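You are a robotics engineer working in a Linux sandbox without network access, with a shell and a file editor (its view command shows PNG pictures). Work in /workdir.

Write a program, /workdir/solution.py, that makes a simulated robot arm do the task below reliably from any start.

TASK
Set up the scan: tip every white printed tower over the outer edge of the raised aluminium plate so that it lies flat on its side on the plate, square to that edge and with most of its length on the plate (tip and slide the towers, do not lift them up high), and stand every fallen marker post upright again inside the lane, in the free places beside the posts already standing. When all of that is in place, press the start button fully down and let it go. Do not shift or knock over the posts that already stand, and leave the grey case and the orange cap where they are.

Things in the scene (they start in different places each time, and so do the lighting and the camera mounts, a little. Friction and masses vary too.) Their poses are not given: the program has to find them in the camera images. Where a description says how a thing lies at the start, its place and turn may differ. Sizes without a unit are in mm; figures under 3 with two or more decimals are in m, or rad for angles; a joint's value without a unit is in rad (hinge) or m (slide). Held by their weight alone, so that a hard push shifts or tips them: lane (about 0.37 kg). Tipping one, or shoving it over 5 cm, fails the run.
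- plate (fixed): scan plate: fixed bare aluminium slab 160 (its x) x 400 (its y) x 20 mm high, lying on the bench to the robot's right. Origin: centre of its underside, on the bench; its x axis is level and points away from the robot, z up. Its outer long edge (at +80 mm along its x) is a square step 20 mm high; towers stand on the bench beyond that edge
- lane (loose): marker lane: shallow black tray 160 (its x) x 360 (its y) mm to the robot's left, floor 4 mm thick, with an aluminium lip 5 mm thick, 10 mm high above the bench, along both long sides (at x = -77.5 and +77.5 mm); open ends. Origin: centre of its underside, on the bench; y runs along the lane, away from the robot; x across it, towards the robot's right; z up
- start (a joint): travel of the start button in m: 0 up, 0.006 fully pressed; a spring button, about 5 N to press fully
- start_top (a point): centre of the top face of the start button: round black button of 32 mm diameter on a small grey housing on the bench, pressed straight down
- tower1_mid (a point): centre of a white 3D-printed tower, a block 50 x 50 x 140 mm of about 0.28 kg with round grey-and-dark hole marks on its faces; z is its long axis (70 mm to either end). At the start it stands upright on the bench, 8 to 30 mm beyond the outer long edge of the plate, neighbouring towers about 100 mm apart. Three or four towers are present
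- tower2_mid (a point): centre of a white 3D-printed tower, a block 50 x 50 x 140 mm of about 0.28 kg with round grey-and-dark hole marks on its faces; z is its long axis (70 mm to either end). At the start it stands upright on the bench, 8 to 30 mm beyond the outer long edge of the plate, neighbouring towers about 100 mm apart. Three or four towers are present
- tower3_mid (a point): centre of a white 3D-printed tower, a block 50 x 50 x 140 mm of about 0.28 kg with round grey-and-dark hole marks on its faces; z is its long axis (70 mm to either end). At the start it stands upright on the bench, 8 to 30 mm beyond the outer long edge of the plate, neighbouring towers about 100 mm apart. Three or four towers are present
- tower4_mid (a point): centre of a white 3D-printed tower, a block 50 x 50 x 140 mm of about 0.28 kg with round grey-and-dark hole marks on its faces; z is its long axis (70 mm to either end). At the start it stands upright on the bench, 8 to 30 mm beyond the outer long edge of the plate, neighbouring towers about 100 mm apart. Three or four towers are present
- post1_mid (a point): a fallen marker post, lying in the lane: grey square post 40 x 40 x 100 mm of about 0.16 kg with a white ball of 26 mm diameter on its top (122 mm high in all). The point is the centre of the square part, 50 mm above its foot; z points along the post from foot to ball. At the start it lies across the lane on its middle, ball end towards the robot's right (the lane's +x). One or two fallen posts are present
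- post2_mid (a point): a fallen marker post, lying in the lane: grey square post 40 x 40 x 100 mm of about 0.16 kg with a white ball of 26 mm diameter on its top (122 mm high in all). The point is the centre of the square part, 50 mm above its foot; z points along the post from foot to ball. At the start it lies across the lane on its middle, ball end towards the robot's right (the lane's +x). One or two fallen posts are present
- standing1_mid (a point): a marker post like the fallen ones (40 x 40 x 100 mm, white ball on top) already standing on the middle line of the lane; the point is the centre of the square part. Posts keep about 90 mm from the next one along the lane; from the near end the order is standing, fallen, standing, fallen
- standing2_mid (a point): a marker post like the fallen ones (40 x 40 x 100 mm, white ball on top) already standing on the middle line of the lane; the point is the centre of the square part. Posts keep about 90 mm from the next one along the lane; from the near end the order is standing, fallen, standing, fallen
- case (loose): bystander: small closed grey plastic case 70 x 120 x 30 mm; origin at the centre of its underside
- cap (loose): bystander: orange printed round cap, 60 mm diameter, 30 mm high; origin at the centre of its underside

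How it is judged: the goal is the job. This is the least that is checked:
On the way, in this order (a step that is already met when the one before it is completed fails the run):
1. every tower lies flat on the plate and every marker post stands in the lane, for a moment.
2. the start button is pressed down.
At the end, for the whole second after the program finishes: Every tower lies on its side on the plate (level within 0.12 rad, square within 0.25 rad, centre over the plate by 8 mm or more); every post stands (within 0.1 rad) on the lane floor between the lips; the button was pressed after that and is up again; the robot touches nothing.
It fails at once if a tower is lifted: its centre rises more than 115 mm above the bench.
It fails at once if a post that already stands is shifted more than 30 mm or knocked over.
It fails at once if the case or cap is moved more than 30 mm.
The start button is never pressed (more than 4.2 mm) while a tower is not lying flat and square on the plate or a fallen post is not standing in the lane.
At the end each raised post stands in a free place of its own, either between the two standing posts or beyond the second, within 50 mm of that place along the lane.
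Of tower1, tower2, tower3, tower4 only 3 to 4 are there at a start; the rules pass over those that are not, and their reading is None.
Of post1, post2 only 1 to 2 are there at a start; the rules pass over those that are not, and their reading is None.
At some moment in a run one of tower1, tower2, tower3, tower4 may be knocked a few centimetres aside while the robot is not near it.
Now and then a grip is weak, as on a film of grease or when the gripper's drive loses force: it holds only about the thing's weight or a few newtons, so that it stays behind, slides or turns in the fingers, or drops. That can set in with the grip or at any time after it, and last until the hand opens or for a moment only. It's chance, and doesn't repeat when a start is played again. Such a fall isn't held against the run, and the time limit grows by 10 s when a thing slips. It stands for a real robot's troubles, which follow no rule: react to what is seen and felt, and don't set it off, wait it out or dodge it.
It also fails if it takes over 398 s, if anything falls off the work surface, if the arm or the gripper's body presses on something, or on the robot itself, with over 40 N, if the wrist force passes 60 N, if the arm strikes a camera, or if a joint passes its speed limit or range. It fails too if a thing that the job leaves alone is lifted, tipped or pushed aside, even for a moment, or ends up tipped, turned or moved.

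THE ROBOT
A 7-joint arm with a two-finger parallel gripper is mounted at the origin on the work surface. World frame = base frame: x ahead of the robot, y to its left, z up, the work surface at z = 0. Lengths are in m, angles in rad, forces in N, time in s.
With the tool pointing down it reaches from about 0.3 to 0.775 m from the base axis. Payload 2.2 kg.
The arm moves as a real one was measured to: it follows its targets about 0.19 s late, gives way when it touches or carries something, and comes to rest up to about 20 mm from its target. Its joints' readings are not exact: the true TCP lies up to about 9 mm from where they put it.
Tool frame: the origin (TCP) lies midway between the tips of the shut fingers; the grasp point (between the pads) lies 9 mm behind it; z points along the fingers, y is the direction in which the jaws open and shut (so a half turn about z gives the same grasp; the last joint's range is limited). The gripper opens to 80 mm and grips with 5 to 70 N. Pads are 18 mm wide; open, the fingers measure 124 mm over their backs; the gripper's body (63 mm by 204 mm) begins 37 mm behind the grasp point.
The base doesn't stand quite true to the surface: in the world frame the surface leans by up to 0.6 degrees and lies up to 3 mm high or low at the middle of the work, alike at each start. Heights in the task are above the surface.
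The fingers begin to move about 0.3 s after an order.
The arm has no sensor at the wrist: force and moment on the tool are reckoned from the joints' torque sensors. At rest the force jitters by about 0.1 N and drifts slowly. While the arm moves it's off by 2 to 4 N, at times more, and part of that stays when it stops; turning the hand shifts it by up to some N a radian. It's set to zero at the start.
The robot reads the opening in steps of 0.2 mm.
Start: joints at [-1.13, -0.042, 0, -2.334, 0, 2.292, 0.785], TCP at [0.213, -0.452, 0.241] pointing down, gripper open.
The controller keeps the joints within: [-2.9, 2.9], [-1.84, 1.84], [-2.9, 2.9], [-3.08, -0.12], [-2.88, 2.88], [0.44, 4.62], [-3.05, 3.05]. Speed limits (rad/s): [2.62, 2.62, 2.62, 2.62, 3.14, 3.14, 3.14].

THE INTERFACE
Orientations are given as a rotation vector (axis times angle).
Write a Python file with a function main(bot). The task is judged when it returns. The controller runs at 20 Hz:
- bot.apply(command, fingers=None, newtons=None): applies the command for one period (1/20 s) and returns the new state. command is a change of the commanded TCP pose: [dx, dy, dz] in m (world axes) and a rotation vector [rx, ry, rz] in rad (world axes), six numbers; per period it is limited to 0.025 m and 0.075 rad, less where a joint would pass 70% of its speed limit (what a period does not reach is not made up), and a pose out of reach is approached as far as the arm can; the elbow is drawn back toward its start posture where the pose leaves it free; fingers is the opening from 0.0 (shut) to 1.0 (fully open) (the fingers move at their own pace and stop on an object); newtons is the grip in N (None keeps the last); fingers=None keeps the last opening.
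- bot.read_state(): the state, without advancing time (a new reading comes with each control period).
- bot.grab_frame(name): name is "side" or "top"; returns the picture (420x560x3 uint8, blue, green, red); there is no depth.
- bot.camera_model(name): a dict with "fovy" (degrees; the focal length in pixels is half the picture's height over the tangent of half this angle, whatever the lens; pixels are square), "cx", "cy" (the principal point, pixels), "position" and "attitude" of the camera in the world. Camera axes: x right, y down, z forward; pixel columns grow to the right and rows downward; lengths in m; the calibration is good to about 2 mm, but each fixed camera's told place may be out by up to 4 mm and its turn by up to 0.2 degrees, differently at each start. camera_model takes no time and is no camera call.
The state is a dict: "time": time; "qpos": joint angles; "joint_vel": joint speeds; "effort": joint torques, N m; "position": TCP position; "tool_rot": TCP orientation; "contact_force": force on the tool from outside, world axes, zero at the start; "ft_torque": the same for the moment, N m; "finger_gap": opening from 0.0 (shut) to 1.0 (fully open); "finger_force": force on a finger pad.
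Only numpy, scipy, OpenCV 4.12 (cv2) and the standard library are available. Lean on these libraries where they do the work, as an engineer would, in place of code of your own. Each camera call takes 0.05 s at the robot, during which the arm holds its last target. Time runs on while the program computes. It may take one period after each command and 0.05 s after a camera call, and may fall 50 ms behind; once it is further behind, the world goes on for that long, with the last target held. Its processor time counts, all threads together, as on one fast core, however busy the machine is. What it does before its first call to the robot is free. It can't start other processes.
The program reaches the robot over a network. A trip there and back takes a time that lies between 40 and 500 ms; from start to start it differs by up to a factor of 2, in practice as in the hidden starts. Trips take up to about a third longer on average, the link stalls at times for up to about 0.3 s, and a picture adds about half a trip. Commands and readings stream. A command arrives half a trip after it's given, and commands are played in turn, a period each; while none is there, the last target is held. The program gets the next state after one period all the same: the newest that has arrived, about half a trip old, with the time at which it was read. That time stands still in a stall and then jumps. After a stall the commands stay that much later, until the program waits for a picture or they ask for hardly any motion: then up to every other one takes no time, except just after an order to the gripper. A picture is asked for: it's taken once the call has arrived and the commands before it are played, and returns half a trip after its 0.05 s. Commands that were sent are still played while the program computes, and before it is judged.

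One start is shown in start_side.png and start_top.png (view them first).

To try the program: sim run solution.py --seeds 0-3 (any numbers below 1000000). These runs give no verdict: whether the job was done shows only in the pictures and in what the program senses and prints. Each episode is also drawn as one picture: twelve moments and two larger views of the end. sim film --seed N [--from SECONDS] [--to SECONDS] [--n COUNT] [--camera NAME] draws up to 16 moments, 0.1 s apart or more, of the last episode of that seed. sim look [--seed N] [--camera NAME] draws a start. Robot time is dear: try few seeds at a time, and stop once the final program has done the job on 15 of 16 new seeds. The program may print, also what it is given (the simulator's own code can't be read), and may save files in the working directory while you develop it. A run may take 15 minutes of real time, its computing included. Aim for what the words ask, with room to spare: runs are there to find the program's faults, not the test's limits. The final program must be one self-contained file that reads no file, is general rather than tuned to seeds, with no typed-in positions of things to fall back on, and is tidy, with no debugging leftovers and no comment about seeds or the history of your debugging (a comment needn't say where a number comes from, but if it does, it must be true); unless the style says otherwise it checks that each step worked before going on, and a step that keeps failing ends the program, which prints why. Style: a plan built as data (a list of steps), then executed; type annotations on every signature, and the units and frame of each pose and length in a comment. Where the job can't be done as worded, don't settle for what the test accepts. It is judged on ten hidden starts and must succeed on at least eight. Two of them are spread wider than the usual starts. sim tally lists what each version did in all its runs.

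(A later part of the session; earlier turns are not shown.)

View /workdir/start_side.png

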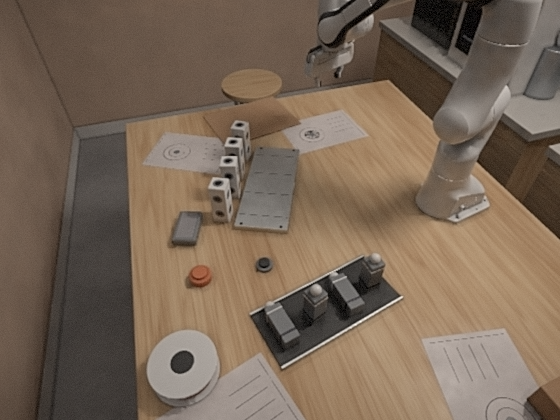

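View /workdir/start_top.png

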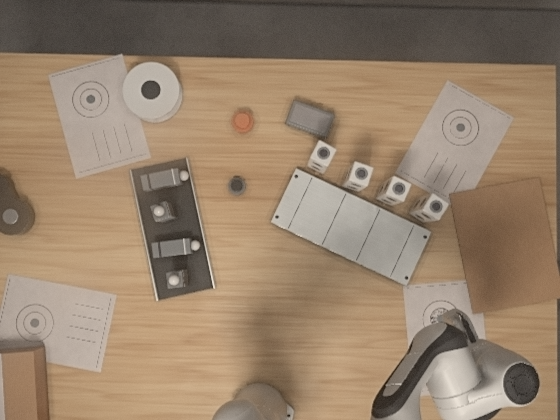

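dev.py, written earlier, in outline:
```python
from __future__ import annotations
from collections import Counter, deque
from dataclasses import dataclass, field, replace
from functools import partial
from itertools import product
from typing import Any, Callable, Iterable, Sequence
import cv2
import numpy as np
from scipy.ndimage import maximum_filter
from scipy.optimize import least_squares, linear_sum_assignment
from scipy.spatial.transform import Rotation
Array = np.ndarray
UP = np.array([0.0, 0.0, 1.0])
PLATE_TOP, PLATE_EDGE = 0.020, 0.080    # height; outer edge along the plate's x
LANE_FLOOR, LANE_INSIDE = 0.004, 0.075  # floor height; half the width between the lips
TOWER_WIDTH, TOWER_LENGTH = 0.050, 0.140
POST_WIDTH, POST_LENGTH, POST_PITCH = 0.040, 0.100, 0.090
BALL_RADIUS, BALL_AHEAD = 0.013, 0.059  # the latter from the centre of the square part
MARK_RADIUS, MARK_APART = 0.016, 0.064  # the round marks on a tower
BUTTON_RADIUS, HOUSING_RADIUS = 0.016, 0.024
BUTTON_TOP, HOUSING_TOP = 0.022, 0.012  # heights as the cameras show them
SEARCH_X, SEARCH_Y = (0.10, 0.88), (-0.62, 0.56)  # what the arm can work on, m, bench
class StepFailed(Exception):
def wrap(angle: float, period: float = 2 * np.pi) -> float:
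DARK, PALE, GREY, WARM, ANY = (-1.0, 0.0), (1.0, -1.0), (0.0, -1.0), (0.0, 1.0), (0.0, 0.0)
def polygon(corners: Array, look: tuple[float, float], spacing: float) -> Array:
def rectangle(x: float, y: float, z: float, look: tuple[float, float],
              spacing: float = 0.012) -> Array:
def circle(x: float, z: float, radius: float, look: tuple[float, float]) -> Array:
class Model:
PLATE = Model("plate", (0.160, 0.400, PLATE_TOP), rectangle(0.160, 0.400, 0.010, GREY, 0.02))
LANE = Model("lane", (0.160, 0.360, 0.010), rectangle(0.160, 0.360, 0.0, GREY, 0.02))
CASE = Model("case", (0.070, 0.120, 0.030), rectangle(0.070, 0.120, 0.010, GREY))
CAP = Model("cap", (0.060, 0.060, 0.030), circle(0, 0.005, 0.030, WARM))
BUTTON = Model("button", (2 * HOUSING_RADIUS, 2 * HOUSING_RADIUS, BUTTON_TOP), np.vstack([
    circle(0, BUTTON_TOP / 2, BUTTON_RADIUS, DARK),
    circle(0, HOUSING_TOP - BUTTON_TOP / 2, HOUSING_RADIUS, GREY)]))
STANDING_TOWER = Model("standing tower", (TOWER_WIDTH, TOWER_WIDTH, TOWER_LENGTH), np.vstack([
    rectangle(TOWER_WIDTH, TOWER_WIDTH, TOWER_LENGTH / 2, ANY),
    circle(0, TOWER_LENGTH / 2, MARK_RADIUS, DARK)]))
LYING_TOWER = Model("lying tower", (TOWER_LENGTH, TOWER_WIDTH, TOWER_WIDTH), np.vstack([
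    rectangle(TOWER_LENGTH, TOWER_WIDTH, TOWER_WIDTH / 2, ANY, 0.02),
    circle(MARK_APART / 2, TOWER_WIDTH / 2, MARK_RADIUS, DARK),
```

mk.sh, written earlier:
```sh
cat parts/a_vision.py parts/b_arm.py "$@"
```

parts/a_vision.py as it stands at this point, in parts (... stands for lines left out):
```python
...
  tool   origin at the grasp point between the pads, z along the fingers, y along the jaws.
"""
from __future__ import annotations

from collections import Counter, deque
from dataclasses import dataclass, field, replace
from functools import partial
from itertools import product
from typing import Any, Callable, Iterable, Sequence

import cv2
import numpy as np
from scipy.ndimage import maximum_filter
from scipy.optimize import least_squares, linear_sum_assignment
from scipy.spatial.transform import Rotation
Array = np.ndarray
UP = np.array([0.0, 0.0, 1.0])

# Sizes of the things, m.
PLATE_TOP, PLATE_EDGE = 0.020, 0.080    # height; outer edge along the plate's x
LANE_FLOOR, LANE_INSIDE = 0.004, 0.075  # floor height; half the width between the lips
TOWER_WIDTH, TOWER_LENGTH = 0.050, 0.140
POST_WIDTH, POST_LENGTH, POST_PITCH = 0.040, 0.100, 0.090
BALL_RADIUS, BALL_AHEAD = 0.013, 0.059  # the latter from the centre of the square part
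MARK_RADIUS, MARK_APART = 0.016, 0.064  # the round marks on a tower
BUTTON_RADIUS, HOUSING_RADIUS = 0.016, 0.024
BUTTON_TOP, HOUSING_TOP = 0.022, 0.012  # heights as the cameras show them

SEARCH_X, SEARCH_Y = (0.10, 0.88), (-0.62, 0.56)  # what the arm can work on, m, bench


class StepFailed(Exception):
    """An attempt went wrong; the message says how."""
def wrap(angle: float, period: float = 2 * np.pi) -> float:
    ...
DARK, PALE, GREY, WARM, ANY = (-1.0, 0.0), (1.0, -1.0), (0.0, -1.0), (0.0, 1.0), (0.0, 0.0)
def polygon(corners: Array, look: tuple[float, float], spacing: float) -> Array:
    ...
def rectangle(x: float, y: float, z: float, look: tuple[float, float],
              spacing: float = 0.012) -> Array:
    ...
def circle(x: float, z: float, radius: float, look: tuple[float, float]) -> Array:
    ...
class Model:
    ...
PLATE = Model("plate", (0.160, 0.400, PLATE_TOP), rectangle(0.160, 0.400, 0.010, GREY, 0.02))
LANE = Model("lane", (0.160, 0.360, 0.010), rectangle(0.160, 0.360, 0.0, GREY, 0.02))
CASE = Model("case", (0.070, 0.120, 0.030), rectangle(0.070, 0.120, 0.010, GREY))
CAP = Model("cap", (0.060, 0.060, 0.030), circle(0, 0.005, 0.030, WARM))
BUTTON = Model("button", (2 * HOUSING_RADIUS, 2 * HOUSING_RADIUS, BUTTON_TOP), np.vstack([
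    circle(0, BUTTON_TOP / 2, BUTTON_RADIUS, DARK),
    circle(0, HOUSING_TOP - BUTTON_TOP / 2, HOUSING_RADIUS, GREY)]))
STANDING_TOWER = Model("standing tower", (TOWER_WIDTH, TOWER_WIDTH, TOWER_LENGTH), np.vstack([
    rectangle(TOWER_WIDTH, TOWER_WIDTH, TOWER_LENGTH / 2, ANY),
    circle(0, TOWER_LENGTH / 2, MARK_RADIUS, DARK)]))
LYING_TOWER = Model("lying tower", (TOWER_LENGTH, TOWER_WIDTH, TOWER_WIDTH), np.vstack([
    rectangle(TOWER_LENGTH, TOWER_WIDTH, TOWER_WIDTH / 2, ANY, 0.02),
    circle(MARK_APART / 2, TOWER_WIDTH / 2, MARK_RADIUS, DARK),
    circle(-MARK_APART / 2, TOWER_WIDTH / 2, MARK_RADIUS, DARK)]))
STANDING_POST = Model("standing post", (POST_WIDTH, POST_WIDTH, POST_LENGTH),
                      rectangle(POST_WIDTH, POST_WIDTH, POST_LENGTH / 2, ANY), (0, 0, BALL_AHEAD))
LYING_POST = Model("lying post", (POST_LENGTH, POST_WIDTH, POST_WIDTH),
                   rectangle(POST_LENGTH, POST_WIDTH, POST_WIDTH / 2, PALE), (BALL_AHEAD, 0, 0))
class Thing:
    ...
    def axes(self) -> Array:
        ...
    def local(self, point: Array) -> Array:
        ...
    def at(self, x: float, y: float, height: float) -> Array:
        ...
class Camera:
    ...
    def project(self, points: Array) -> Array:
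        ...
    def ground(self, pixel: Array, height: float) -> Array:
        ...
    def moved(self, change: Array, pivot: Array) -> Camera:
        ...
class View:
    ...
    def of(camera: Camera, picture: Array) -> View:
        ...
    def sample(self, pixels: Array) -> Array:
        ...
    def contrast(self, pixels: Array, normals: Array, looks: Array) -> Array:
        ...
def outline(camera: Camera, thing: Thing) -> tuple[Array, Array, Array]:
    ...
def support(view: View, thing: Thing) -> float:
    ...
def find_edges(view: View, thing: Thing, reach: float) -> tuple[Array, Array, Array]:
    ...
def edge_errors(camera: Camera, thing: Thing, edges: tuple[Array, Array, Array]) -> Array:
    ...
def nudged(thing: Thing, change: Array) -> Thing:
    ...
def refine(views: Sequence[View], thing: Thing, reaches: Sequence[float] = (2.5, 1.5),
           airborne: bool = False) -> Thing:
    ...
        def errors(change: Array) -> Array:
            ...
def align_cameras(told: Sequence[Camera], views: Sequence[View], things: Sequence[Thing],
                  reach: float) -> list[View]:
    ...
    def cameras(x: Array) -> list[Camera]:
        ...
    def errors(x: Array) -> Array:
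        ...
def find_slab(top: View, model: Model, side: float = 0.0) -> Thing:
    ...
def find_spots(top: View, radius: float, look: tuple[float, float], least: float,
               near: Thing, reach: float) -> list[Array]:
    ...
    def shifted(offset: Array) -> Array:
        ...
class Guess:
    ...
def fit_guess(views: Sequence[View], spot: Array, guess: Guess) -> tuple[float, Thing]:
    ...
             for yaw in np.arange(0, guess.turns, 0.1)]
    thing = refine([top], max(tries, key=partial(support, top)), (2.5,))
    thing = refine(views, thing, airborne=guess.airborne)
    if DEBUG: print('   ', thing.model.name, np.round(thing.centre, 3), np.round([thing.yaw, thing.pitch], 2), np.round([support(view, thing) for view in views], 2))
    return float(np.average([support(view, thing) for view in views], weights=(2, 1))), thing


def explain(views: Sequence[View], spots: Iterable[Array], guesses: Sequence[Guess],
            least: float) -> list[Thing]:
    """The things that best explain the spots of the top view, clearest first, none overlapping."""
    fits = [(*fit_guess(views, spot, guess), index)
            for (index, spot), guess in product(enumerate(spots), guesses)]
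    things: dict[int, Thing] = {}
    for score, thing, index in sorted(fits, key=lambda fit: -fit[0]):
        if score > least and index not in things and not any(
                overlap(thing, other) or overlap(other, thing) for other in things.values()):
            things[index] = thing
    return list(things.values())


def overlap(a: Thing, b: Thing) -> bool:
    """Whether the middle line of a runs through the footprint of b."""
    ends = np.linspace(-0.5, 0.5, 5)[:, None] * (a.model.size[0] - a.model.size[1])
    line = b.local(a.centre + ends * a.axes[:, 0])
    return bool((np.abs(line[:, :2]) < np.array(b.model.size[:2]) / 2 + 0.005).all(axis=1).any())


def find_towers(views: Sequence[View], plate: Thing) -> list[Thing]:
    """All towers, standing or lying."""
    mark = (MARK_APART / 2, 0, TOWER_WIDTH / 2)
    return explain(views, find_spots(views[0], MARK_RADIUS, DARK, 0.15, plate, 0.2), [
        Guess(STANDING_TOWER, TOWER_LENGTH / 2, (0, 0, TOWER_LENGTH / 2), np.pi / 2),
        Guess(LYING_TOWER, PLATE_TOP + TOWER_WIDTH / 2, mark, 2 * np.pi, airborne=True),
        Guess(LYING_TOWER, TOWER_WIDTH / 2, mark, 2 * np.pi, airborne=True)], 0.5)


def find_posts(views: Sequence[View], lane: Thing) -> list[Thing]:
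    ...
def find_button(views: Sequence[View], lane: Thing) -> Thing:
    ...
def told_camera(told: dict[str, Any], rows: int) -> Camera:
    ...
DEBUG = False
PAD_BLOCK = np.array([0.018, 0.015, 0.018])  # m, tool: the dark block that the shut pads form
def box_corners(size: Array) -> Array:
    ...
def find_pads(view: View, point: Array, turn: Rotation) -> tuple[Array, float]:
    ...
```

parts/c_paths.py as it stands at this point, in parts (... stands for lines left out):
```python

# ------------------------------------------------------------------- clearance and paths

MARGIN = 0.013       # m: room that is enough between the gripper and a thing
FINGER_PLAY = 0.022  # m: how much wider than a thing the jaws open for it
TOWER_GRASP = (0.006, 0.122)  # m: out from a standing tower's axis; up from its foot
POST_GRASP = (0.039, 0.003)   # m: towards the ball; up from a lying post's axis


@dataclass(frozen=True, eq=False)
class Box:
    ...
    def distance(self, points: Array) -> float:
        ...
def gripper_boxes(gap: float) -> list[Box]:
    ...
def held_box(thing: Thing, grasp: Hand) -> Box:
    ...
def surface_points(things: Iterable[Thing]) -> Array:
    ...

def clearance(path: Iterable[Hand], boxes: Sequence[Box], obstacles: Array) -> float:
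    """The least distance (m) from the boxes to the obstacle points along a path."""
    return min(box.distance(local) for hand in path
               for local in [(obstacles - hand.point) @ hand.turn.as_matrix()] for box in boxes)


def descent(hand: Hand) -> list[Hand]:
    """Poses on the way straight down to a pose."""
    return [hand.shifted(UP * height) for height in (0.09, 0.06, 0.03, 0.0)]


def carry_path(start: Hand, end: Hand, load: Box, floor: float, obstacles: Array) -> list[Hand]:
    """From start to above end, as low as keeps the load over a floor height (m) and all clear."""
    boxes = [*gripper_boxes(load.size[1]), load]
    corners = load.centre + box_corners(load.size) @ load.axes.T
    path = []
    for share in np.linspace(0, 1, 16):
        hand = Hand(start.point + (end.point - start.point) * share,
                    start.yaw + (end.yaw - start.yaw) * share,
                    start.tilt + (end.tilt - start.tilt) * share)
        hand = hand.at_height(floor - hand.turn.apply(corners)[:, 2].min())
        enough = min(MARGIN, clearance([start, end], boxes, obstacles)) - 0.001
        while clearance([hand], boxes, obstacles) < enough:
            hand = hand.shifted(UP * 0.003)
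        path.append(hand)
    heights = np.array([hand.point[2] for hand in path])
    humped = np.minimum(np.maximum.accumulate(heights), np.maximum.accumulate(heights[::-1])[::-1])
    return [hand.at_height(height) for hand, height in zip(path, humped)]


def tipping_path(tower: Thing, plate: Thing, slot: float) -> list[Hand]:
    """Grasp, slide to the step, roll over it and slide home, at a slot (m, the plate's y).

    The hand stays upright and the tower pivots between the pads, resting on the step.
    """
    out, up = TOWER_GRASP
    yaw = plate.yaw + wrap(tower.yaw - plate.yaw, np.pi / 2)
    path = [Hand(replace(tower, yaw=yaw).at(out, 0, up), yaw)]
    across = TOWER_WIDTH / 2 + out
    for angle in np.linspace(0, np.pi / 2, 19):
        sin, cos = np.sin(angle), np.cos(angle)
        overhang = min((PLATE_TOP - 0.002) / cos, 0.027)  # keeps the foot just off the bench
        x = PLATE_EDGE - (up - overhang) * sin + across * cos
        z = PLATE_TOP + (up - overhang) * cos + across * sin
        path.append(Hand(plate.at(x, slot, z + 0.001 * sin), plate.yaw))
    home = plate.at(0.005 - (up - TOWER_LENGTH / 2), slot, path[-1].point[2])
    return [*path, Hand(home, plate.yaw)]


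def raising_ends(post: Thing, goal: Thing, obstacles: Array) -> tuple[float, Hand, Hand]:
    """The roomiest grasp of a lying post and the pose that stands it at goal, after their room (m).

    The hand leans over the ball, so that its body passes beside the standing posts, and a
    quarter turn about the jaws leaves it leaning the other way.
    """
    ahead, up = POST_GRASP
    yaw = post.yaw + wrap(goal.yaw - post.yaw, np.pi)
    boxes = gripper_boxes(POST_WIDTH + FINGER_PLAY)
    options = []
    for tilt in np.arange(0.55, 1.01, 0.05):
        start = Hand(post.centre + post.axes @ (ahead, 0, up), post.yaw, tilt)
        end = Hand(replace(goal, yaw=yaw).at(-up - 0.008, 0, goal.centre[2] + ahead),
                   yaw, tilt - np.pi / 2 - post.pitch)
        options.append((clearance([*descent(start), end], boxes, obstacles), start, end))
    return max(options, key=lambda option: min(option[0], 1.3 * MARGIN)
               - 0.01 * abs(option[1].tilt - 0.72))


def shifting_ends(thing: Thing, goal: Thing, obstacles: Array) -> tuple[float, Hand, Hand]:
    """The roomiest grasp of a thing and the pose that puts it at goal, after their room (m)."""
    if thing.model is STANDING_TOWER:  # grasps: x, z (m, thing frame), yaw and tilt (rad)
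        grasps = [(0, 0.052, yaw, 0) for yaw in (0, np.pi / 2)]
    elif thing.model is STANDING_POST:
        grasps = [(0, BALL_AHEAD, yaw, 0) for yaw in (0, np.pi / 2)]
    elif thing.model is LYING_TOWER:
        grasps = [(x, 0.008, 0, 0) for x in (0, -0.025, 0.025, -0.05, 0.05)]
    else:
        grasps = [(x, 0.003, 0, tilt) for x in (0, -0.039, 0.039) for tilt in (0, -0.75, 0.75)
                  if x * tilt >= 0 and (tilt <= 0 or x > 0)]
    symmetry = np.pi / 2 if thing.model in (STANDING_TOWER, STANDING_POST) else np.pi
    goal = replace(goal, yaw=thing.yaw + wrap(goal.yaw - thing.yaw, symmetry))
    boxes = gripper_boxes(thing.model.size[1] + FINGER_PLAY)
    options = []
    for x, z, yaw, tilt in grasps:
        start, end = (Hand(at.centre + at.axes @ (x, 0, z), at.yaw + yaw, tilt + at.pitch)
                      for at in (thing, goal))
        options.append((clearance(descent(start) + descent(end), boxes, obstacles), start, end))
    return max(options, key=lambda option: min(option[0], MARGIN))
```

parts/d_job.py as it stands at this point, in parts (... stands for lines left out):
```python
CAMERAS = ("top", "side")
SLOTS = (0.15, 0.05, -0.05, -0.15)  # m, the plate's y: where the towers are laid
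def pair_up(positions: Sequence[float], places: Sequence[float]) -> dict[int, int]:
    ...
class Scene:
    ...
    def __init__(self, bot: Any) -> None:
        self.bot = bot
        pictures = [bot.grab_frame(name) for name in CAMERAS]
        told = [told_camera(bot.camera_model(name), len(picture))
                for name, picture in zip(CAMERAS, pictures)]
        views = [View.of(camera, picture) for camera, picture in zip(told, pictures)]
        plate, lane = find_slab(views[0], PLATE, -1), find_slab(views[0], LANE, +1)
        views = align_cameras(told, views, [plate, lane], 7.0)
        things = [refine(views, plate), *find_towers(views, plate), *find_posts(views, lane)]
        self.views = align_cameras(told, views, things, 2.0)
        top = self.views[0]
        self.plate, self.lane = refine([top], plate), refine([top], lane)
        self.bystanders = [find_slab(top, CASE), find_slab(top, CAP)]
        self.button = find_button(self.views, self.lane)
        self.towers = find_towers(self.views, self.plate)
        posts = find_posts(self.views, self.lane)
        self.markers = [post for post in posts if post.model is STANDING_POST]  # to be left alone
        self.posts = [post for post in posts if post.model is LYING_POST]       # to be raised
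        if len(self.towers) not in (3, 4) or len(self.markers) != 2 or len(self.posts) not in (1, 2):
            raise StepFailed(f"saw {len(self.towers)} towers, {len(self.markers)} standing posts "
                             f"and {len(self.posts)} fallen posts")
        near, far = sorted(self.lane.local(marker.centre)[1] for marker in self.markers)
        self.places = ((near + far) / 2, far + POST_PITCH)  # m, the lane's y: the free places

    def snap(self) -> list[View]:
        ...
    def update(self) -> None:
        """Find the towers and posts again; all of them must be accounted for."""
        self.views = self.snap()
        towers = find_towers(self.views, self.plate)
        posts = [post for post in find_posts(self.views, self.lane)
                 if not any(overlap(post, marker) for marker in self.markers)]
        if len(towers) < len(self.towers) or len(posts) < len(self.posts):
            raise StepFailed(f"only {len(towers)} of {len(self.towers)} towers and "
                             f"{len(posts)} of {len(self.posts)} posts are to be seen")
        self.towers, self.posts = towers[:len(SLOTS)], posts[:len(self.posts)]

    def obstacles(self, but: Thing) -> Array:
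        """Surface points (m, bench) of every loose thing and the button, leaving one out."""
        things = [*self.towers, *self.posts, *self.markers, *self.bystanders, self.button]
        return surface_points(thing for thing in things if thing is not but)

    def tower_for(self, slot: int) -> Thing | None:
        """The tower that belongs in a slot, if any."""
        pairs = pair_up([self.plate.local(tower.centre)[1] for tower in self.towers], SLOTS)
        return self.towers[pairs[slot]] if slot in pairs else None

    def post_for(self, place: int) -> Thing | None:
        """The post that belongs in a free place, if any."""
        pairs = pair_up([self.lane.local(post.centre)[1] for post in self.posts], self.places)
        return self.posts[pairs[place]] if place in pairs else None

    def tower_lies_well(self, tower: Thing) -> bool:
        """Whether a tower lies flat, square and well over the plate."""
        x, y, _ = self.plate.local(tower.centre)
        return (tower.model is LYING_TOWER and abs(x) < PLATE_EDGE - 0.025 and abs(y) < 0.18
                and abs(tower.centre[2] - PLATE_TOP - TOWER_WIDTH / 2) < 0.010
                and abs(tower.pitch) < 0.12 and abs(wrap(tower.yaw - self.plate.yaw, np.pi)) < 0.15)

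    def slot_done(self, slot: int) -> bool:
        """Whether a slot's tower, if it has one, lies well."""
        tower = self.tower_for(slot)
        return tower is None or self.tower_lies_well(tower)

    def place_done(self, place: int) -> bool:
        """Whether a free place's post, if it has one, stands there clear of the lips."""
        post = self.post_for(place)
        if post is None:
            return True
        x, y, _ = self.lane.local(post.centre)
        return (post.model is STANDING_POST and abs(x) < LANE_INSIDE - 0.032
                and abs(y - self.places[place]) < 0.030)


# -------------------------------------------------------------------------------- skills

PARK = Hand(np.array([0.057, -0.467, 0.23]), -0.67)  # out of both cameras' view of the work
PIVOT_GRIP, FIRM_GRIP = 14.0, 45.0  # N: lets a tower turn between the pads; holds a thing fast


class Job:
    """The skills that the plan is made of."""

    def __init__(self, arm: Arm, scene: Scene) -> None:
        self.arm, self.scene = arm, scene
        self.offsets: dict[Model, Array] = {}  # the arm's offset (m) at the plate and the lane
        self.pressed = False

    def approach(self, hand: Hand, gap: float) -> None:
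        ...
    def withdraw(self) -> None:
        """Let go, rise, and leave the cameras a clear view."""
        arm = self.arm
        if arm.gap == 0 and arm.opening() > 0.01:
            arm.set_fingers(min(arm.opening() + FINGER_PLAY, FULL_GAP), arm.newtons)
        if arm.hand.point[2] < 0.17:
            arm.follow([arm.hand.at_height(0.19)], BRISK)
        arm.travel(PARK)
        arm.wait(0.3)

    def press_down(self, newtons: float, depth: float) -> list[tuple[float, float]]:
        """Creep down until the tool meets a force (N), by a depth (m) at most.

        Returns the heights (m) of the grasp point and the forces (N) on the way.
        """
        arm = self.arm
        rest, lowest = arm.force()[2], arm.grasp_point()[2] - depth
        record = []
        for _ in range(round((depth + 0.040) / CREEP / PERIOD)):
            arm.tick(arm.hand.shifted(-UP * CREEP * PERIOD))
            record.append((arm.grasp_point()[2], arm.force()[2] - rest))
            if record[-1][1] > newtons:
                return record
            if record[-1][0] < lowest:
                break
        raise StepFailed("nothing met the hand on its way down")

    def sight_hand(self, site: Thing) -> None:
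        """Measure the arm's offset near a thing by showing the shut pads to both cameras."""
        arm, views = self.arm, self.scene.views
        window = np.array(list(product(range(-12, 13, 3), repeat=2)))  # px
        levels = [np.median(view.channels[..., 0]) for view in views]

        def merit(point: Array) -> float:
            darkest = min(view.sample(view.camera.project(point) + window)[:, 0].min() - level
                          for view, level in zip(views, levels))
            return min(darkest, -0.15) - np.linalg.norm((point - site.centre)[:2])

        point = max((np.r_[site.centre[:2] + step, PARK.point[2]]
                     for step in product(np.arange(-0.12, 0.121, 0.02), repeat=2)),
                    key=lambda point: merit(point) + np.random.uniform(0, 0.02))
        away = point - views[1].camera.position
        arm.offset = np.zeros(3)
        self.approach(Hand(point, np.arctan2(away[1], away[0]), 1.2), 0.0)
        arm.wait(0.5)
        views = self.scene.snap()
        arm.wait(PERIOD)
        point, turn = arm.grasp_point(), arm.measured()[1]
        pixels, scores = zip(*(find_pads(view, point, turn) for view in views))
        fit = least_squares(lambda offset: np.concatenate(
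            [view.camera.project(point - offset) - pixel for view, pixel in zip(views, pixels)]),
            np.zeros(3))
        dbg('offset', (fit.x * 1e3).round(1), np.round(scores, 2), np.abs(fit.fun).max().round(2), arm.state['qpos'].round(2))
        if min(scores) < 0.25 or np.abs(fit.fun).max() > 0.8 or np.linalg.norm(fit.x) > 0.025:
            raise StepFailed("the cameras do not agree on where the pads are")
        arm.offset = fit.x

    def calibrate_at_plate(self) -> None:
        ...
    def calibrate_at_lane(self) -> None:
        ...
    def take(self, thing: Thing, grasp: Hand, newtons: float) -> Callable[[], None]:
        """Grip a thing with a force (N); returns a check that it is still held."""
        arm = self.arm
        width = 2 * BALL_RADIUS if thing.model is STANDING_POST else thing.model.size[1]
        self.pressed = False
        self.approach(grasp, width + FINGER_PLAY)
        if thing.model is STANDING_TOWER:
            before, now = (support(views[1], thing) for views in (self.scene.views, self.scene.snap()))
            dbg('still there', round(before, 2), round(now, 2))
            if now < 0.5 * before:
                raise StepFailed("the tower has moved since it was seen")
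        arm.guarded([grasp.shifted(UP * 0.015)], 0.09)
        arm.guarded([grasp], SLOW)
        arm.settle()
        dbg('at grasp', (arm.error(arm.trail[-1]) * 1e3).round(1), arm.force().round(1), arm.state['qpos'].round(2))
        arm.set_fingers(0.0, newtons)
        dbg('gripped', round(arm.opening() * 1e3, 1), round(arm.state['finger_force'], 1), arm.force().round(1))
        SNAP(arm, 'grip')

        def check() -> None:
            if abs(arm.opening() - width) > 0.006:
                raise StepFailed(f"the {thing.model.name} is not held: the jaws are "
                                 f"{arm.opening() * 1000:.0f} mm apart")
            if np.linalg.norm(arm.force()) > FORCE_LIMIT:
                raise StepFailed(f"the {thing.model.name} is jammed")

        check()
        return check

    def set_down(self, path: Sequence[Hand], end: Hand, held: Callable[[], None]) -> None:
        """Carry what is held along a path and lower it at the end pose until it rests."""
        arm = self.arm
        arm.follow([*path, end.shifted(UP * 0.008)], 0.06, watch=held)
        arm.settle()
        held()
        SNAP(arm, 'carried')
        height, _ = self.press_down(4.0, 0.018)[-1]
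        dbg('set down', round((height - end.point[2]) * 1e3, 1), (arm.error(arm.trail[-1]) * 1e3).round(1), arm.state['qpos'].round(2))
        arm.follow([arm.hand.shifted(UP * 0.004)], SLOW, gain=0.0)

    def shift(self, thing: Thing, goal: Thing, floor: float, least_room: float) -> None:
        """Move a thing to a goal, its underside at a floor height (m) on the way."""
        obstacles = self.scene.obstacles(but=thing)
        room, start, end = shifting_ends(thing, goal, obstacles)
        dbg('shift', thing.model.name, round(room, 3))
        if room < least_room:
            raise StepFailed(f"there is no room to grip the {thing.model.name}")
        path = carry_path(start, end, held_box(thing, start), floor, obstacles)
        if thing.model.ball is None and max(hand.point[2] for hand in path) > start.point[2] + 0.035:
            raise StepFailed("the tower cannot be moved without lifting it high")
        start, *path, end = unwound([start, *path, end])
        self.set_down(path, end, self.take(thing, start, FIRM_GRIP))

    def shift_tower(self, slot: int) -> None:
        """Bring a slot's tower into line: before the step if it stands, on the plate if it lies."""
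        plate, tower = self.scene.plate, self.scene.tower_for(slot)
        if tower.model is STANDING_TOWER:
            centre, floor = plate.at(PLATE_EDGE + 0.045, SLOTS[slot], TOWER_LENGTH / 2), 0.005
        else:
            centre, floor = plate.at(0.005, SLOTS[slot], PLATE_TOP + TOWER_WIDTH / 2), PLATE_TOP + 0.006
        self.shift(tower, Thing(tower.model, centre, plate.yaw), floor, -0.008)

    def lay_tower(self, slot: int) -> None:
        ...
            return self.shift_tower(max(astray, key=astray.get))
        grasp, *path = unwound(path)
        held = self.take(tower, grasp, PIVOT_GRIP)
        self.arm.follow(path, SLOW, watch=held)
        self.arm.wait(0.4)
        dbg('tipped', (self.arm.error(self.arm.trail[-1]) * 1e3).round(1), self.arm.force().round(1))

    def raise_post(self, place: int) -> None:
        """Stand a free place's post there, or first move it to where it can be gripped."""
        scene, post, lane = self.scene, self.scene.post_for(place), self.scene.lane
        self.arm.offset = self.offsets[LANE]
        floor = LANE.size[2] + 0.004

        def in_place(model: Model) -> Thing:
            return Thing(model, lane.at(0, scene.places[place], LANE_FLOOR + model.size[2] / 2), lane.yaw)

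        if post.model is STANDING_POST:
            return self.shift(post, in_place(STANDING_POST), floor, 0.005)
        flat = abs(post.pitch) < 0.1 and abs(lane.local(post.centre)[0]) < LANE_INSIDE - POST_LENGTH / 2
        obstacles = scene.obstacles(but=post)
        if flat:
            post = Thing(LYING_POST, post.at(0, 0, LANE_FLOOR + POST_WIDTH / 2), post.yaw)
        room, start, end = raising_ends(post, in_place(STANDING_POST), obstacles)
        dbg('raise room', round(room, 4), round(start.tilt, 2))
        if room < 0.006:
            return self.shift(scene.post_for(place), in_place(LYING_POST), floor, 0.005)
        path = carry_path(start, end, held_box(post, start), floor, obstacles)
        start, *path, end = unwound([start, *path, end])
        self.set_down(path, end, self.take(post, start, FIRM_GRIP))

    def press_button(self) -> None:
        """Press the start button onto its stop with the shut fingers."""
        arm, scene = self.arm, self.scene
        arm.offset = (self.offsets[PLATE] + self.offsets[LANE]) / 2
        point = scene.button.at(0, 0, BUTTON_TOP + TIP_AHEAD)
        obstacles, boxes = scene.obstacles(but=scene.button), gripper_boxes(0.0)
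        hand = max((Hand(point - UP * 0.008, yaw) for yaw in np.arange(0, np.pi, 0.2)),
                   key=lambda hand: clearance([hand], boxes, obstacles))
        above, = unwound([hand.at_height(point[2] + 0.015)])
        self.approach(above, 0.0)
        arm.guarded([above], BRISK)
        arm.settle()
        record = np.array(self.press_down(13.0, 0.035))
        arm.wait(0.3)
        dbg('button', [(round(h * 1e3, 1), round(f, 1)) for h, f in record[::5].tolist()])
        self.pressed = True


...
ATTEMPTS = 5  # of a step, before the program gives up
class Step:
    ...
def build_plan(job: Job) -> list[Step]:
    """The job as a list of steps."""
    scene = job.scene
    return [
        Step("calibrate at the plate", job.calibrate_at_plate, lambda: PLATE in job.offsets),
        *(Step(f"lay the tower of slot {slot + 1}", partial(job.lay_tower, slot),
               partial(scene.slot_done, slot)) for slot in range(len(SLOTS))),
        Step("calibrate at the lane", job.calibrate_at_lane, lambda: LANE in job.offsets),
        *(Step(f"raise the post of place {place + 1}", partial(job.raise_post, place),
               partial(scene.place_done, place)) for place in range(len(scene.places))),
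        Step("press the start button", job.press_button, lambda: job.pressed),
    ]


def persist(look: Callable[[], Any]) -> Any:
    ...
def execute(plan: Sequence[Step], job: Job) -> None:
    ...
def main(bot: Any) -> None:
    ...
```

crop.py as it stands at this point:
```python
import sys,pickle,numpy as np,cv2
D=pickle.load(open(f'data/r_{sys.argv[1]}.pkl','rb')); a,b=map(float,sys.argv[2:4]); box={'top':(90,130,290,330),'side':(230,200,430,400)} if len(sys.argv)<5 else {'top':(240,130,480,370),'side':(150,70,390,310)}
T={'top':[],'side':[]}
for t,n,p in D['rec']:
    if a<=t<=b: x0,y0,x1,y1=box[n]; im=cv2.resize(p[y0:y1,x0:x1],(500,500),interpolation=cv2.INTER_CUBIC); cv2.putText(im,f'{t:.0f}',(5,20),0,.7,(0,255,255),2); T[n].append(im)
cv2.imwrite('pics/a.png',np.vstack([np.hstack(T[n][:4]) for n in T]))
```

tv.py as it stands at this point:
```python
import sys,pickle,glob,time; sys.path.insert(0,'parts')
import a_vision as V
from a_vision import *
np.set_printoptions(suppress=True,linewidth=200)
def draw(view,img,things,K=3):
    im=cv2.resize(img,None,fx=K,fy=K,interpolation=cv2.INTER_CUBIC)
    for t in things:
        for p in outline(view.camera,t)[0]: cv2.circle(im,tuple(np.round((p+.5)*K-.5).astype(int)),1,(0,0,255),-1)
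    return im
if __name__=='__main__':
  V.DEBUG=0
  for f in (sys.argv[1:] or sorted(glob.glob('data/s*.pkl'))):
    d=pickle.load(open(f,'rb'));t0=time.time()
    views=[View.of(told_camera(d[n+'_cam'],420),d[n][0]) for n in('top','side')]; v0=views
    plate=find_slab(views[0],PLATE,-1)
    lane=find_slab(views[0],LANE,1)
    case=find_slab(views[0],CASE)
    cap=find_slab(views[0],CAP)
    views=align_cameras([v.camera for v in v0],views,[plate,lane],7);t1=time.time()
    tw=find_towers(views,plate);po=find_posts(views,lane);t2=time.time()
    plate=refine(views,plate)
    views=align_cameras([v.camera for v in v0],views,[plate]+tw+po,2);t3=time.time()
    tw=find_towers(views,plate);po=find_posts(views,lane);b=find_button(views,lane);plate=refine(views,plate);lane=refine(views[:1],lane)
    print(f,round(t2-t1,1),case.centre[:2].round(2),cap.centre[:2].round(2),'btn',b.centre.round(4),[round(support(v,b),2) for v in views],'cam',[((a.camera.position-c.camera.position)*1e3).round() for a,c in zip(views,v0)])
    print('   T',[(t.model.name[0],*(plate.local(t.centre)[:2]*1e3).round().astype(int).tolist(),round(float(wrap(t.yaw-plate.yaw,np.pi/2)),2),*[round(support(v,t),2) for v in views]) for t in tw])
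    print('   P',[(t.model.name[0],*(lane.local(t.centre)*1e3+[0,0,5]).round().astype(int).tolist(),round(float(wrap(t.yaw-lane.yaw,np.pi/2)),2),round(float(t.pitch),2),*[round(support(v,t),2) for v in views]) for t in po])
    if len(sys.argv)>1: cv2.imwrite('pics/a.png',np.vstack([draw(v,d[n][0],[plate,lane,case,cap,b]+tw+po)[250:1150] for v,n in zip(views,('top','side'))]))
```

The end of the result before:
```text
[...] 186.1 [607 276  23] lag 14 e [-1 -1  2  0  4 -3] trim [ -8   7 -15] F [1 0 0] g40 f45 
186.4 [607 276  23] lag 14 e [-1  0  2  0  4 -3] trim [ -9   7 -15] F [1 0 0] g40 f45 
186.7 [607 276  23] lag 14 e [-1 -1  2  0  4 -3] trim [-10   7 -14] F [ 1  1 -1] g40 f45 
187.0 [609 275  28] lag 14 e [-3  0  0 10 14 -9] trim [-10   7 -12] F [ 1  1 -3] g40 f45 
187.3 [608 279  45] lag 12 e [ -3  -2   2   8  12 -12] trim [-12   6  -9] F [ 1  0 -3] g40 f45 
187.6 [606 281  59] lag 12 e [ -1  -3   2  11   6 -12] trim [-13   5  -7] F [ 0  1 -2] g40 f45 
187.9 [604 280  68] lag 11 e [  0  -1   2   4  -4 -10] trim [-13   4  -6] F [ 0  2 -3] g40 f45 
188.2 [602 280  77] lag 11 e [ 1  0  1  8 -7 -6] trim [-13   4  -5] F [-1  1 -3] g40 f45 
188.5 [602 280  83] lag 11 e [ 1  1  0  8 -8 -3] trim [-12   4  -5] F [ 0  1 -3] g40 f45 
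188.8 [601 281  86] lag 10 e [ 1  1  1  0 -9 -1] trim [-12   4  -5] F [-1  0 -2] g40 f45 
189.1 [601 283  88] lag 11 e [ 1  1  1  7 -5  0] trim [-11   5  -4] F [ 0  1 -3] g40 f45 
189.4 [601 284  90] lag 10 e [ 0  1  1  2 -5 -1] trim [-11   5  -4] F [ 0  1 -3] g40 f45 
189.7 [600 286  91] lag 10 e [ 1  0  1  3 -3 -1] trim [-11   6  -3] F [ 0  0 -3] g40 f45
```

```bash
cd /workdir; python3 - <<'E'
s=open('parts/a_vision.py').read()
s=s.replace("MARK_RADIUS, MARK_APART = 0.016, 0.064","MARK_RADIUS, MARK_APART = 0.016, 0.060").replace("BUTTON_TOP, HOUSING_TOP = 0.022, 0.012","BUTTON_TOP, HOUSING_TOP = 0.023, 0.012")
a=s.index("def explain("); b=s.index("def overlap")
s=s[:a]+'''def explain(views: Sequence[View], spots: Sequence[Array], guesses: Sequence[Guess],
            least: float) -> list[Thing]:
    """The things that best explain the spots of the top view, clearest first.

    A spot that lies on a thing already found counts as explained.
    """
    fits = [(*fit_guess(views, spot, guess), spot) for spot, guess in product(spots, guesses)]
    things: list[Thing] = []
    for score, thing, spot in sorted(fits, key=lambda fit: -fit[0]):
        if score > least and not any(covers(views[0].camera, other, spot) or overlap(thing, other)
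                                     or overlap(other, thing) for other in things):
            things.append(thing)
    return things


def covers(camera: Camera, thing: Thing, pixel: Array) -> bool:
    """Whether a pixel lies within a thing's silhouette."""
    corners = box_corners(np.array(thing.model.size))
    if thing.model.ball is not None:
        corners = np.vstack([corners, thing.model.ball + box_corners(np.full(3, BALL_RADIUS))])
    hull = cv2.convexHull(camera.project(thing.centre + corners @ thing.axes.T).astype(np.float32))
    return cv2.pointPolygonTest(hull, tuple(pixel), False) >= 0


'''+s[b:]
s=s.replace("2 * np.pi, airborne=True)], 0.5)","2 * np.pi, airborne=True)], 0.52)").replace("        0.4)\n","        0.45)\n")
s+='''

def find_held_post(top: View, grasp: Hand, away: float) -> tuple[float, Thing]:
    """How far (rad) a held post's foot has swung out towards a heading (rad), and that post.

    The face on that side shows from above for a length that grows with the swing.
    """
    ahead, up = POST_GRASP

    def swung(lean: float, shift: Array) -> Thing:
        post = Thing(LYING_POST, grasp.point, away + np.pi, lean - np.pi / 2)
        return replace(post, centre=post.at(0, 0, grasp.point[2]) - post.axes @ (ahead, 0, -up)
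                       + Rotation.from_euler("z", away).apply((*shift, 0)))

    def evidence(post: Thing) -> float:
        pixels, normals, looks = outline(top.camera, post)
        spans = np.minimum(np.linalg.norm(pixels - np.roll(pixels, 1, axis=0), axis=1), 5.0)  # px
        return float(spans @ (np.tanh(top.contrast(pixels, normals, looks) / 0.15) - 0.35))

    shifts = list(product(np.arange(-0.008, 0.0081, 0.002), (-0.003, 0.0, 0.003)))  # m
    if DEBUG: print([round(max(evidence(swung(l, s)) for s in shifts)) for l in np.arange(0, 1.55, 0.05)])
    lean, shift = max(product(np.arange(0, 1.55, 0.05), shifts),
                      key=lambda guess: evidence(swung(*guess)))
    return lean, swung(lean, shift)
'''
open('parts/a_vision.py','w').write(s)

s=open('parts/c_paths.py').read()
s=s.replace("MARGIN = 0.013       # m: room that is enough between the gripper and a thing","MARGIN = 0.018       # m: room that is ample between the gripper and a thing")
s=s.replace("FINGER_PLAY = 0.022","FINGER_PLAY = 0.025")
s=s.replace('''    path = []
    for share in np.linspace(0, 1, 16):''','''    at_start, at_end = (clearance([hand], boxes, obstacles) - 0.001 for hand in (start, end))
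    path = []
    for share in np.linspace(0, 1, 16):''')
s=s.replace("enough = min(MARGIN, clearance([start, end], boxes, obstacles)) - 0.001\n        while clearance([hand], boxes, obstacles) < enough:","""enough = min(MARGIN, at_start + 0.04 * share, at_end + 0.04 * (1 - share))
        while clearance([hand], boxes[:2], obstacles) < enough or clearance(
                [hand], boxes[2:], obstacles) < min(0.004, enough):""")
s=s.replace('''    path = [Hand(replace(tower, yaw=yaw).at(out, 0, up), yaw)]
''','''    grasp = Hand(replace(tower, yaw=yaw).at(out, 0, up), yaw)
    path = [grasp, grasp.shifted(UP * 0.003)]
''').replace("(PLATE_TOP - 0.002) / cos","(PLATE_TOP - 0.003) / cos").replace("z + 0.001 * sin","z")
s=s.replace('''def raising_ends(''','''def tipping_room(tower: Thing, path: Sequence[Hand], obstacles: Array) -> float:
    """The least room (m) that the gripper, and the tower as it slides, have on a tipping path."""
    slide = [between(path[1], path[2], share) for share in np.linspace(0, 1, 6)]
    load = held_box(tower, path[0])
    return min(clearance([path[0], path[-1]], gripper_boxes(TOWER_WIDTH + FINGER_PLAY), obstacles),
               clearance(slide + path[3:], gripper_boxes(TOWER_WIDTH), obstacles),
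               clearance(slide, [load], obstacles) + 0.004)


def raising_ends(''')
s=s.replace('''        hand = Hand(start.point + (end.point - start.point) * share,
                    start.yaw + (end.yaw - start.yaw) * share,
                    start.tilt + (end.tilt - start.tilt) * share)
''','''        hand = between(start, end, share)
''')
s=s.replace('''def descent(''','''def between(start: Hand, end: Hand, share: float) -> Hand:
    """The pose a share (0 to 1) of the way from start to end."""
    return Hand(start.point + (end.point - start.point) * share,
                start.yaw + (end.yaw - start.yaw) * share,
                start.tilt + (end.tilt - start.tilt) * share)


def descent(''')
s=s.replace("at(-up - 0.008, 0,","at(-up - 0.010, 0,").replace("min(option[0], 1.3 * MARGIN)","min(option[0], MARGIN)")
s=s.replace('''def shifting_ends(''','''def righting_end(end: Hand, lean: float, obstacles: Array) -> Hand:
    """The pose that stands a post which would lean by an angle (rad) at the planned end pose.

    The hand comes out more upright, so it may have to stand aside or turn across the lane.
    """
    tilt = end.tilt - np.sign(end.tilt) * lean
    heading = np.array([np.cos(end.yaw), np.sin(end.yaw), 0.0])
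    boxes = gripper_boxes(POST_WIDTH + FINGER_PLAY)
    options = [Hand(end.point + heading * np.sign(end.tilt) * aside, end.yaw + turn, tilt)
               for turn in (0, np.pi / 2) for aside in (0, 0.012, 0.024, -0.03)]
    return max(options, key=lambda hand: min(clearance(descent(hand), boxes, obstacles), 0.013))


def shifting_ends(''')
s=s.replace("return max(options, key=lambda option: min(option[0], MARGIN))","return max(options, key=lambda option: min(option[0], 0.012))")
open('parts/c_paths.py','w').write(s)

s=open('parts/d_job.py').read()
s=s.replace('''        near, far = sorted(''','''        self.tower_count = len(self.towers)
        near, far = sorted(''')
s=s.replace("len(towers) < len(self.towers) or","len(towers) < self.tower_count or").replace("of {len(self.towers)} towers and","of {self.tower_count} towers and")
a=s.index("    def tower_for"); b=s.index("    def post_for")
s=s[:a]+'''    def slotted_towers(self) -> list[tuple[Thing, float]]:
        """Each tower with the slot (m, the plate's y) that it belongs in."""
        pairs = pair_up([self.plate.local(tower.centre)[1] for tower in self.towers], SLOTS)
        return [(self.towers[index], SLOTS[slot]) for slot, index in pairs.items()]

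'''+s[b:]
a=s.index("    def slot_done"); b=s.index("    def place_done")
s=s[:a]+'''    def towers_done(self, count: int) -> bool:
        """Whether that many towers lie well, or all if there are fewer."""
        return sum(map(self.tower_lies_well, self.towers)) >= min(count, len(self.towers))

'''+s[b:]
s=s.replace('''        if arm.hand.point[2] < 0.17:
''','''        if arm.hand.point[2] < 0.17:
            arm.follow([arm.hand.shifted(UP * 0.030)], 0.03, gain=2.0)
''')
a=s.index("    def sight_hand"); b=s.index("    def take")
s=s[:a]+'''    def sight_hand(self, site: Thing) -> Array:
        """The arm's offset (m) near a thing, found by showing the shut pads to both cameras."""
        arm = self.arm
        arm.offset = np.zeros(3)
        self.approach(next(self.showings[site.model]), 0.0)
        arm.wait(0.5)
        views = self.scene.snap()
        arm.wait(PERIOD)
        point, turn = arm.grasp_point(), arm.measured()[1]
        pixels, scores = zip(*(find_pads(view, point, turn) for view in views))
        fit = least_squares(lambda offset: np.concatenate(
            [view.camera.project(point - offset) - pixel for view, pixel in zip(views, pixels)]),
            np.zeros(3))
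        dbg('offset', point.round(2), (fit.x * 1e3).round(1), np.round(scores, 2), np.abs(fit.fun).max().round(2), arm.state['qpos'].round(1))
        if min(scores) < 0.25 or np.abs(fit.fun).max() > 0.8 or np.linalg.norm(fit.x) > 0.025:
            raise StepFailed("the cameras do not agree on where the pads are")
        return fit.x

    def calibrate(self, site: Thing, contact: Hand) -> None:
        """Measure the arm's offset at a site by sight, then its height by touch at a pose."""
        arm = self.arm
        arm.offset = self.sight_hand(site)
        above = contact.shifted(UP * 0.014)
        arm.travel(above)
        arm.guarded([above], BRISK)
        arm.settle(0.003)
        error = self.press_down(6.0, 0.026)[-1, 0] - contact.point[2]
        dbg('touch', round(error * 1e3, 1))
        if abs(error) > 0.010:
            raise StepFailed(f"touch and sight differ by {error * 1000:.0f} mm in height")
        self.offsets[site.model] = arm.offset + UP * error

    def calibrate_at_plate(self) -> None:
        """Measure the arm's offset at the plate, touching its bare middle."""
        plate = self.scene.plate
        self.calibrate(plate, Hand(plate.at(0, 0, PLATE_TOP + TIP_AHEAD), plate.yaw))

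    def calibrate_at_lane(self) -> None:
        """Measure the arm's offset at the lane, touching the middle of a fallen post."""
        lane, post = self.scene.lane, self.scene.posts[0]
        point = post.at(0, 0, LANE_FLOOR + POST_WIDTH + TIP_AHEAD)
        self.calibrate(lane, *unwound([Hand(point, lane.yaw + np.pi / 2)]))

'''+s[b:]
s=s.replace('''        self.pressed = False

    def approach''','''        self.showings = {site.model: cycle(showing_poses(scene.views, site))
                         for site in (scene.plate, scene.lane)}
        self.pressed = False

    def approach''')
s=s.replace('''class Job:''','''def showing_poses(views: Sequence[View], site: Thing) -> list[Hand]:
    """Poses near a site that show both cameras the pads against a light ground, best first."""
    window = np.array(list(product(range(-12, 13, 3), repeat=2)))  # px
    levels = [np.median(view.channels[..., 0]) for view in views]
    options = []
    for radius, bearing in product(np.arange(0.52, 0.67, 0.02), np.arange(-0.7, 0.7, 0.04)):
        point = np.array([radius * np.cos(bearing), radius * np.sin(bearing), PARK.point[2]])
        yaw = np.arctan2(*(point - views[1].camera.position)[1::-1])  # fingers towards the camera
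        if abs(yaw - bearing + np.pi / 2) < 0.55:  # pointing along the arm would twist its wrist
            darkest = min(view.sample(view.camera.project(point) + window)[:, 0].min() - level
                          for view, level in zip(views, levels))
            merit = min(darkest, -0.15) - np.linalg.norm((point - site.centre)[:2])
            options.append((merit, Hand(point, yaw, 1.2)))
    return [hand for _, hand in sorted(options, key=lambda option: -option[0])[::4]]


class Job:''')
s=s.replace("-> list[tuple[float, float]]:\n        \"\"\"Creep","-> Array:\n        \"\"\"Creep").replace("Returns the heights (m) of the grasp point and the forces (N) on the way.","Returns rows of the grasp point's height (m) and the force (N) on the way.").replace("                return record","                return np.array(record)")
a=s.index("    def set_down"); b=s.index("    def shift(")
s=s[:a]+'''    def carry(self, path: Sequence[Hand], end: Hand, held: Callable[[], None]) -> None:
        """Carry what is held along a path and come to rest just above the end pose."""
        self.arm.follow([*path, end.shifted(UP * 0.008)], 0.06, watch=held)
        self.arm.settle()
        held()

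    def set_down(self) -> None:
        """Lower what is held until it rests, then take the pressure off."""
        arm = self.arm
        z0 = arm.hand.point[2] - 0.008
        height = self.press_down(3.5, 0.016)[-1, 0]
        arm.follow([arm.hand.shifted(UP * 0.007)], SLOW, gain=0.0)
        dbg('set down', round((height - z0) * 1e3, 1), (arm.error(arm.trail[-1]) * 1e3).round(), arm.state['qpos'].round(1))

'''+s[b:]
s=s.replace('''        self.set_down(path, end, self.take(thing, start, FIRM_GRIP))
''','''        self.carry(path, end, self.take(thing, start, FIRM_GRIP))
        self.set_down()
''')
a=s.index("    def shift_tower"); b=s.index("    def raise_post")
s=s[:a]+'''    def shift_tower(self, tower: Thing, slot: float) -> None:
        """Bring a tower to its slot (m): before the step if it stands, on the plate if it lies."""
        plate = self.scene.plate
        if tower.model is STANDING_TOWER:
            x, rest, floor = PLATE_EDGE + 0.045, 0.0, 0.005
        else:
            x, rest, floor = 0.005, PLATE_TOP, PLATE_TOP + 0.006
        goal = Thing(tower.model, plate.at(x, slot, rest + tower.model.size[2] / 2), plate.yaw)
        self.shift(tower, goal, floor, -0.008)

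    def lay_tower(self) -> None:
        """Straighten a tower that lies badly, or tip one that has room, or make room for one."""
        scene, towers = self.scene, self.scene.slotted_towers()
        self.arm.offset = self.offsets[PLATE]
        for tower, slot in towers:
            if tower.model is LYING_TOWER and not scene.tower_lies_well(tower):
                return self.shift_tower(tower, slot)
        for tower, slot in towers:
            if tower.model is STANDING_TOWER:
                path = tipping_path(tower, scene.plate, slot)
                room = tipping_room(tower, path, scene.obstacles(but=tower))
                dbg('tip room', slot, round(room, 3))
                if room > 0.004:
                    return self.tip(tower, unwound(path))
        self.shift_tower(*max(towers, key=lambda pair: abs(
            scene.plate.local(pair[0].centre)[1] - pair[1])))

    def tip(self, tower: Thing, path: Sequence[Hand]) -> None:
        """Take a standing tower lightly by its top and follow its tipping path."""
        held = self.take(tower, path[0], PIVOT_GRIP)
        self.arm.follow(path[1:], SLOW, watch=held)
        self.arm.wait(0.4)

'''+s[b:]
s=s.replace('''        self.set_down(path, end, self.take(post, start, FIRM_GRIP))
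''','''        held = self.take(post, start, FIRM_GRIP)
        self.carry(path, end, held)
        away = end.yaw + np.pi * (end.tilt > 0)
        lean, post = find_held_post(scene.snap()[0], self.arm.hand, away)
        dbg('lean', round(lean, 2))
        if lean > 0.17:
            print(f"         the post has turned {lean:.2f} rad in the fingers")
            start, end = self.arm.hand, righting_end(end, lean, obstacles)
            self.carry(carry_path(start, end, held_box(post, start), floor, obstacles), end, held)
        self.set_down()
''')
a=s.index("        record = np.array(self.press_down(13.0"); b=s.index("        self.pressed = True")
s=s[:a]+'''        heights, forces = self.press_down(13.0, 0.032).T
        arm.wait(0.3)
        stroke = heights - heights[-1]  # m above the stop
        sprung, free = forces[(stroke > 0.001) & (stroke < 0.004)], forces[stroke > 0.008]
        dbg('button', round((heights[-1] - TIP_AHEAD) * 1e3, 1), sprung.mean().round(1), free.mean().round(1))
        if not (sprung.size and free.size and sprung.mean() - free.mean() > 1.0):
            raise StepFailed("the button's spring was not felt before the stop")
'''+s[b:]
s=s.replace('''Step(f"lay the tower of slot {slot + 1}", partial(job.lay_tower, slot),
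               partial(scene.slot_done, slot)) for slot in range(len(SLOTS))),''','''Step(f"lay tower {count}", job.lay_tower, partial(scene.towers_done, count))
          for count in range(1, len(SLOTS) + 1)),''')
s=s.replace("        SNAP(arm, 'grip')\n","")
open('parts/d_job.py','w').write(s)
E
sed -i 's/from itertools import product/from itertools import cycle, product/' parts/a_vision.py
sh mk.sh parts/c_paths.py parts/d_job.py parts/z_dbg.py > dev.py
cat > t6.py <<'E'
import pickle,sys,time,dev; from dev import *
np.set_printoptions(suppress=True,linewidth=200)
D=pickle.load(open(f'data/r_{sys.argv[1]}.pkl','rb')); cams=[Camera(**c) for c in D['cams']]
off=np.array(eval(sys.argv[2]))*1e-3; dev.DEBUG=1
for t,n,p in D['rec']:
    l=min(D['log'],key=lambda l:abs(l[4]['time']-t)); s=l[4]
    if n=='top' and s['finger_force']>1 and s['finger_gap']>.3:
        r=Rotation.from_rotvec(s['tool_rot']);yaw,tilt,_=r.as_euler('ZYX');h=Hand(s['position']-off,yaw,tilt).backed(.009);t0=time.time()
        print(round(t),find_held_post(View.of(cams[0],p),h,yaw+np.pi*(tilt>0))[0],time.time()-t0)
E
python3 t6.py 431817 -1.3,0,4
cat > t7.py <<'E'
import pickle,sys,glob,time,dev; from dev import *
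np.set_printoptions(suppress=True,linewidth=200)
class B:
    def __init__(s,d): s.d=d
    def grab_frame(s,n): return s.d[n][0]
    def camera_model(s,n): return s.d[n+'_cam']
if __name__=='__main__':
 for f in sorted(glob.glob('data/s*.pkl')):
    S=Scene(B(pickle.load(open(f,'rb')))); o=[]
    for t,sl in S.slotted_towers(): o.append(round(tipping_room(t,tipping_path(t,S.plate,sl),S.obstacles(t))*1e3))
    S.towers=[Thing(LYING_TOWER,S.plate.at(.005,sl,.045),S.plate.yaw) for t,sl in S.slotted_towers()]
    for k in (0,1):
        p=S.post_for(k)
        if p:
            t0=time.time();ob=S.obstacles(p);q=Thing(LYING_POST,p.at(0,0,.024),p.yaw)
            room,a,b=raising_ends(q,Thing(STANDING_POST,S.lane.at(0,S.places[k],.054),S.lane.yaw),ob); path=carry_path(a,b,held_box(q,a),.014,ob)
            o.append((round(room*1e3),round(float(a.tilt),2),round(max(h.point[2] for h in path)*1e3),round(time.time()-t0,1)))
    print(f,o,[showing_poses(S.views,s)[0].point[:2].round(2).tolist() for s in (S.plate,S.lane)])
E
python3 t7.py
```

```text
[39, 47, 42, 49, 39, 28, 26, 25, 27, 21, 22, 21, 24, 24, 30, 30, 23, 7, -9, -6, -6, -4, -2, 1, 1, 4, 3, 5, 4, 6, 7]
162 0.15000000000000002 0.2785682678222656
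[31, 11, 7, 7, 7, 11, 9, 7, 10, 12, 12, 14, 15, 15, 23, 27, 28, 17, 0, -5, -4, 2, 6, 5, 5, 4, 1, 7, 4, 8, 16]
197 0.0 0.2771422863006592
data/s00.pkl [17, 10, 11, 19, (15, 0.7, 112, 0.1)] [[0.52, -0.01], [0.51, 0.07]]
data/s01.pkl [50, 10, 10, (6, 0.7, 109, 0.1), (15, 0.85, 109, 0.1)] [[0.5, -0.13], [0.57, 0.08]]
data/s07.pkl [19, 8, 4, (14, 0.65, 114, 0.1)] [[0.5, -0.3], [0.58, 0.01]]
data/s08.pkl [14, 8, 10, 19, (3, 0.7, 112, 0.1), (15, 0.6, 112, 0.1)] [[0.43, -0.28], [0.52, -0.01]]
data/s09.pkl [13, 15, 12, 13, (7, 0.95, 109, 0.1), (13, 0.9, 109, 0.1)] [[0.52, -0.21], [0.57, 0.08]]
data/s10.pkl [7, 8, 15, 15, (-2, 0.7, 111, 0.1), (15, 0.95, 108, 0.1)] [[0.5, -0.13], [0.58, 0.03]]
data/s11.pkl [13, 13, 16, (13, 0.85, 112, 0.1)] [[0.49, -0.22], [0.51, 0.07]]
data/s12.pkl [15, 15, 14, 19, (10, 1.0, 109, 0.1), (17, 0.7, 109, 0.1)] [[0.45, -0.27], [0.55, 0.08]]
data/s13.pkl [17, 17, 78, (13, 1.0, 109, 0.1), (14, 0.8, 109, 0.1)] [[0.43, -0.33], [0.61, 0.11]]
data/s14.pkl [18, 13, 13, (14, 0.9, 111, 0.1)] [[0.55, -0.24], [0.53, 0.1]]
data/s15.pkl [11, 12, 8, 8, (13, 0.7, 112, 0.1)] [[0.4, -0.33], [0.64, 0.14]]
data/s16.pkl [15, 15, 5, 8, (15, 0.75, 109, 0.1), (16, 0.75, 109, 0.1)] [[0.49, -0.17], [0.57, 0.13]]
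data/s17.pkl [18, 12, 11, 12, (17, 0.7, 111, 0.1)] [[0.47, -0.21], [0.54, -0.01]]
data/s18.pkl [62, 12, 14, (10, 0.75, 109, 0.1)] [[0.49, -0.17], [0.55, 0.1]]
data/s19.pkl [-9, 17, 69, (14, 0.7, 112, 0.1), (16, 0.7, 111, 0.1)] [[0.49, -0.17], [0.59, 0.08]]
data/s20.pkl [15, 16, 75, (15, 0.9, 111, 0.1)] [[0.41, -0.32], [0.52, 0.03]]
data/s21.pkl [12, 14, 14, 13, (8, 0.75, 109, 0.1)] [[0.51, -0.18], [0.56, 0.03]]
data/s22.pkl [17, 14, 12, 12, (14, 0.8, 111, 0.1)] [[0.48, -0.19], [0.61, 0.19]]
```

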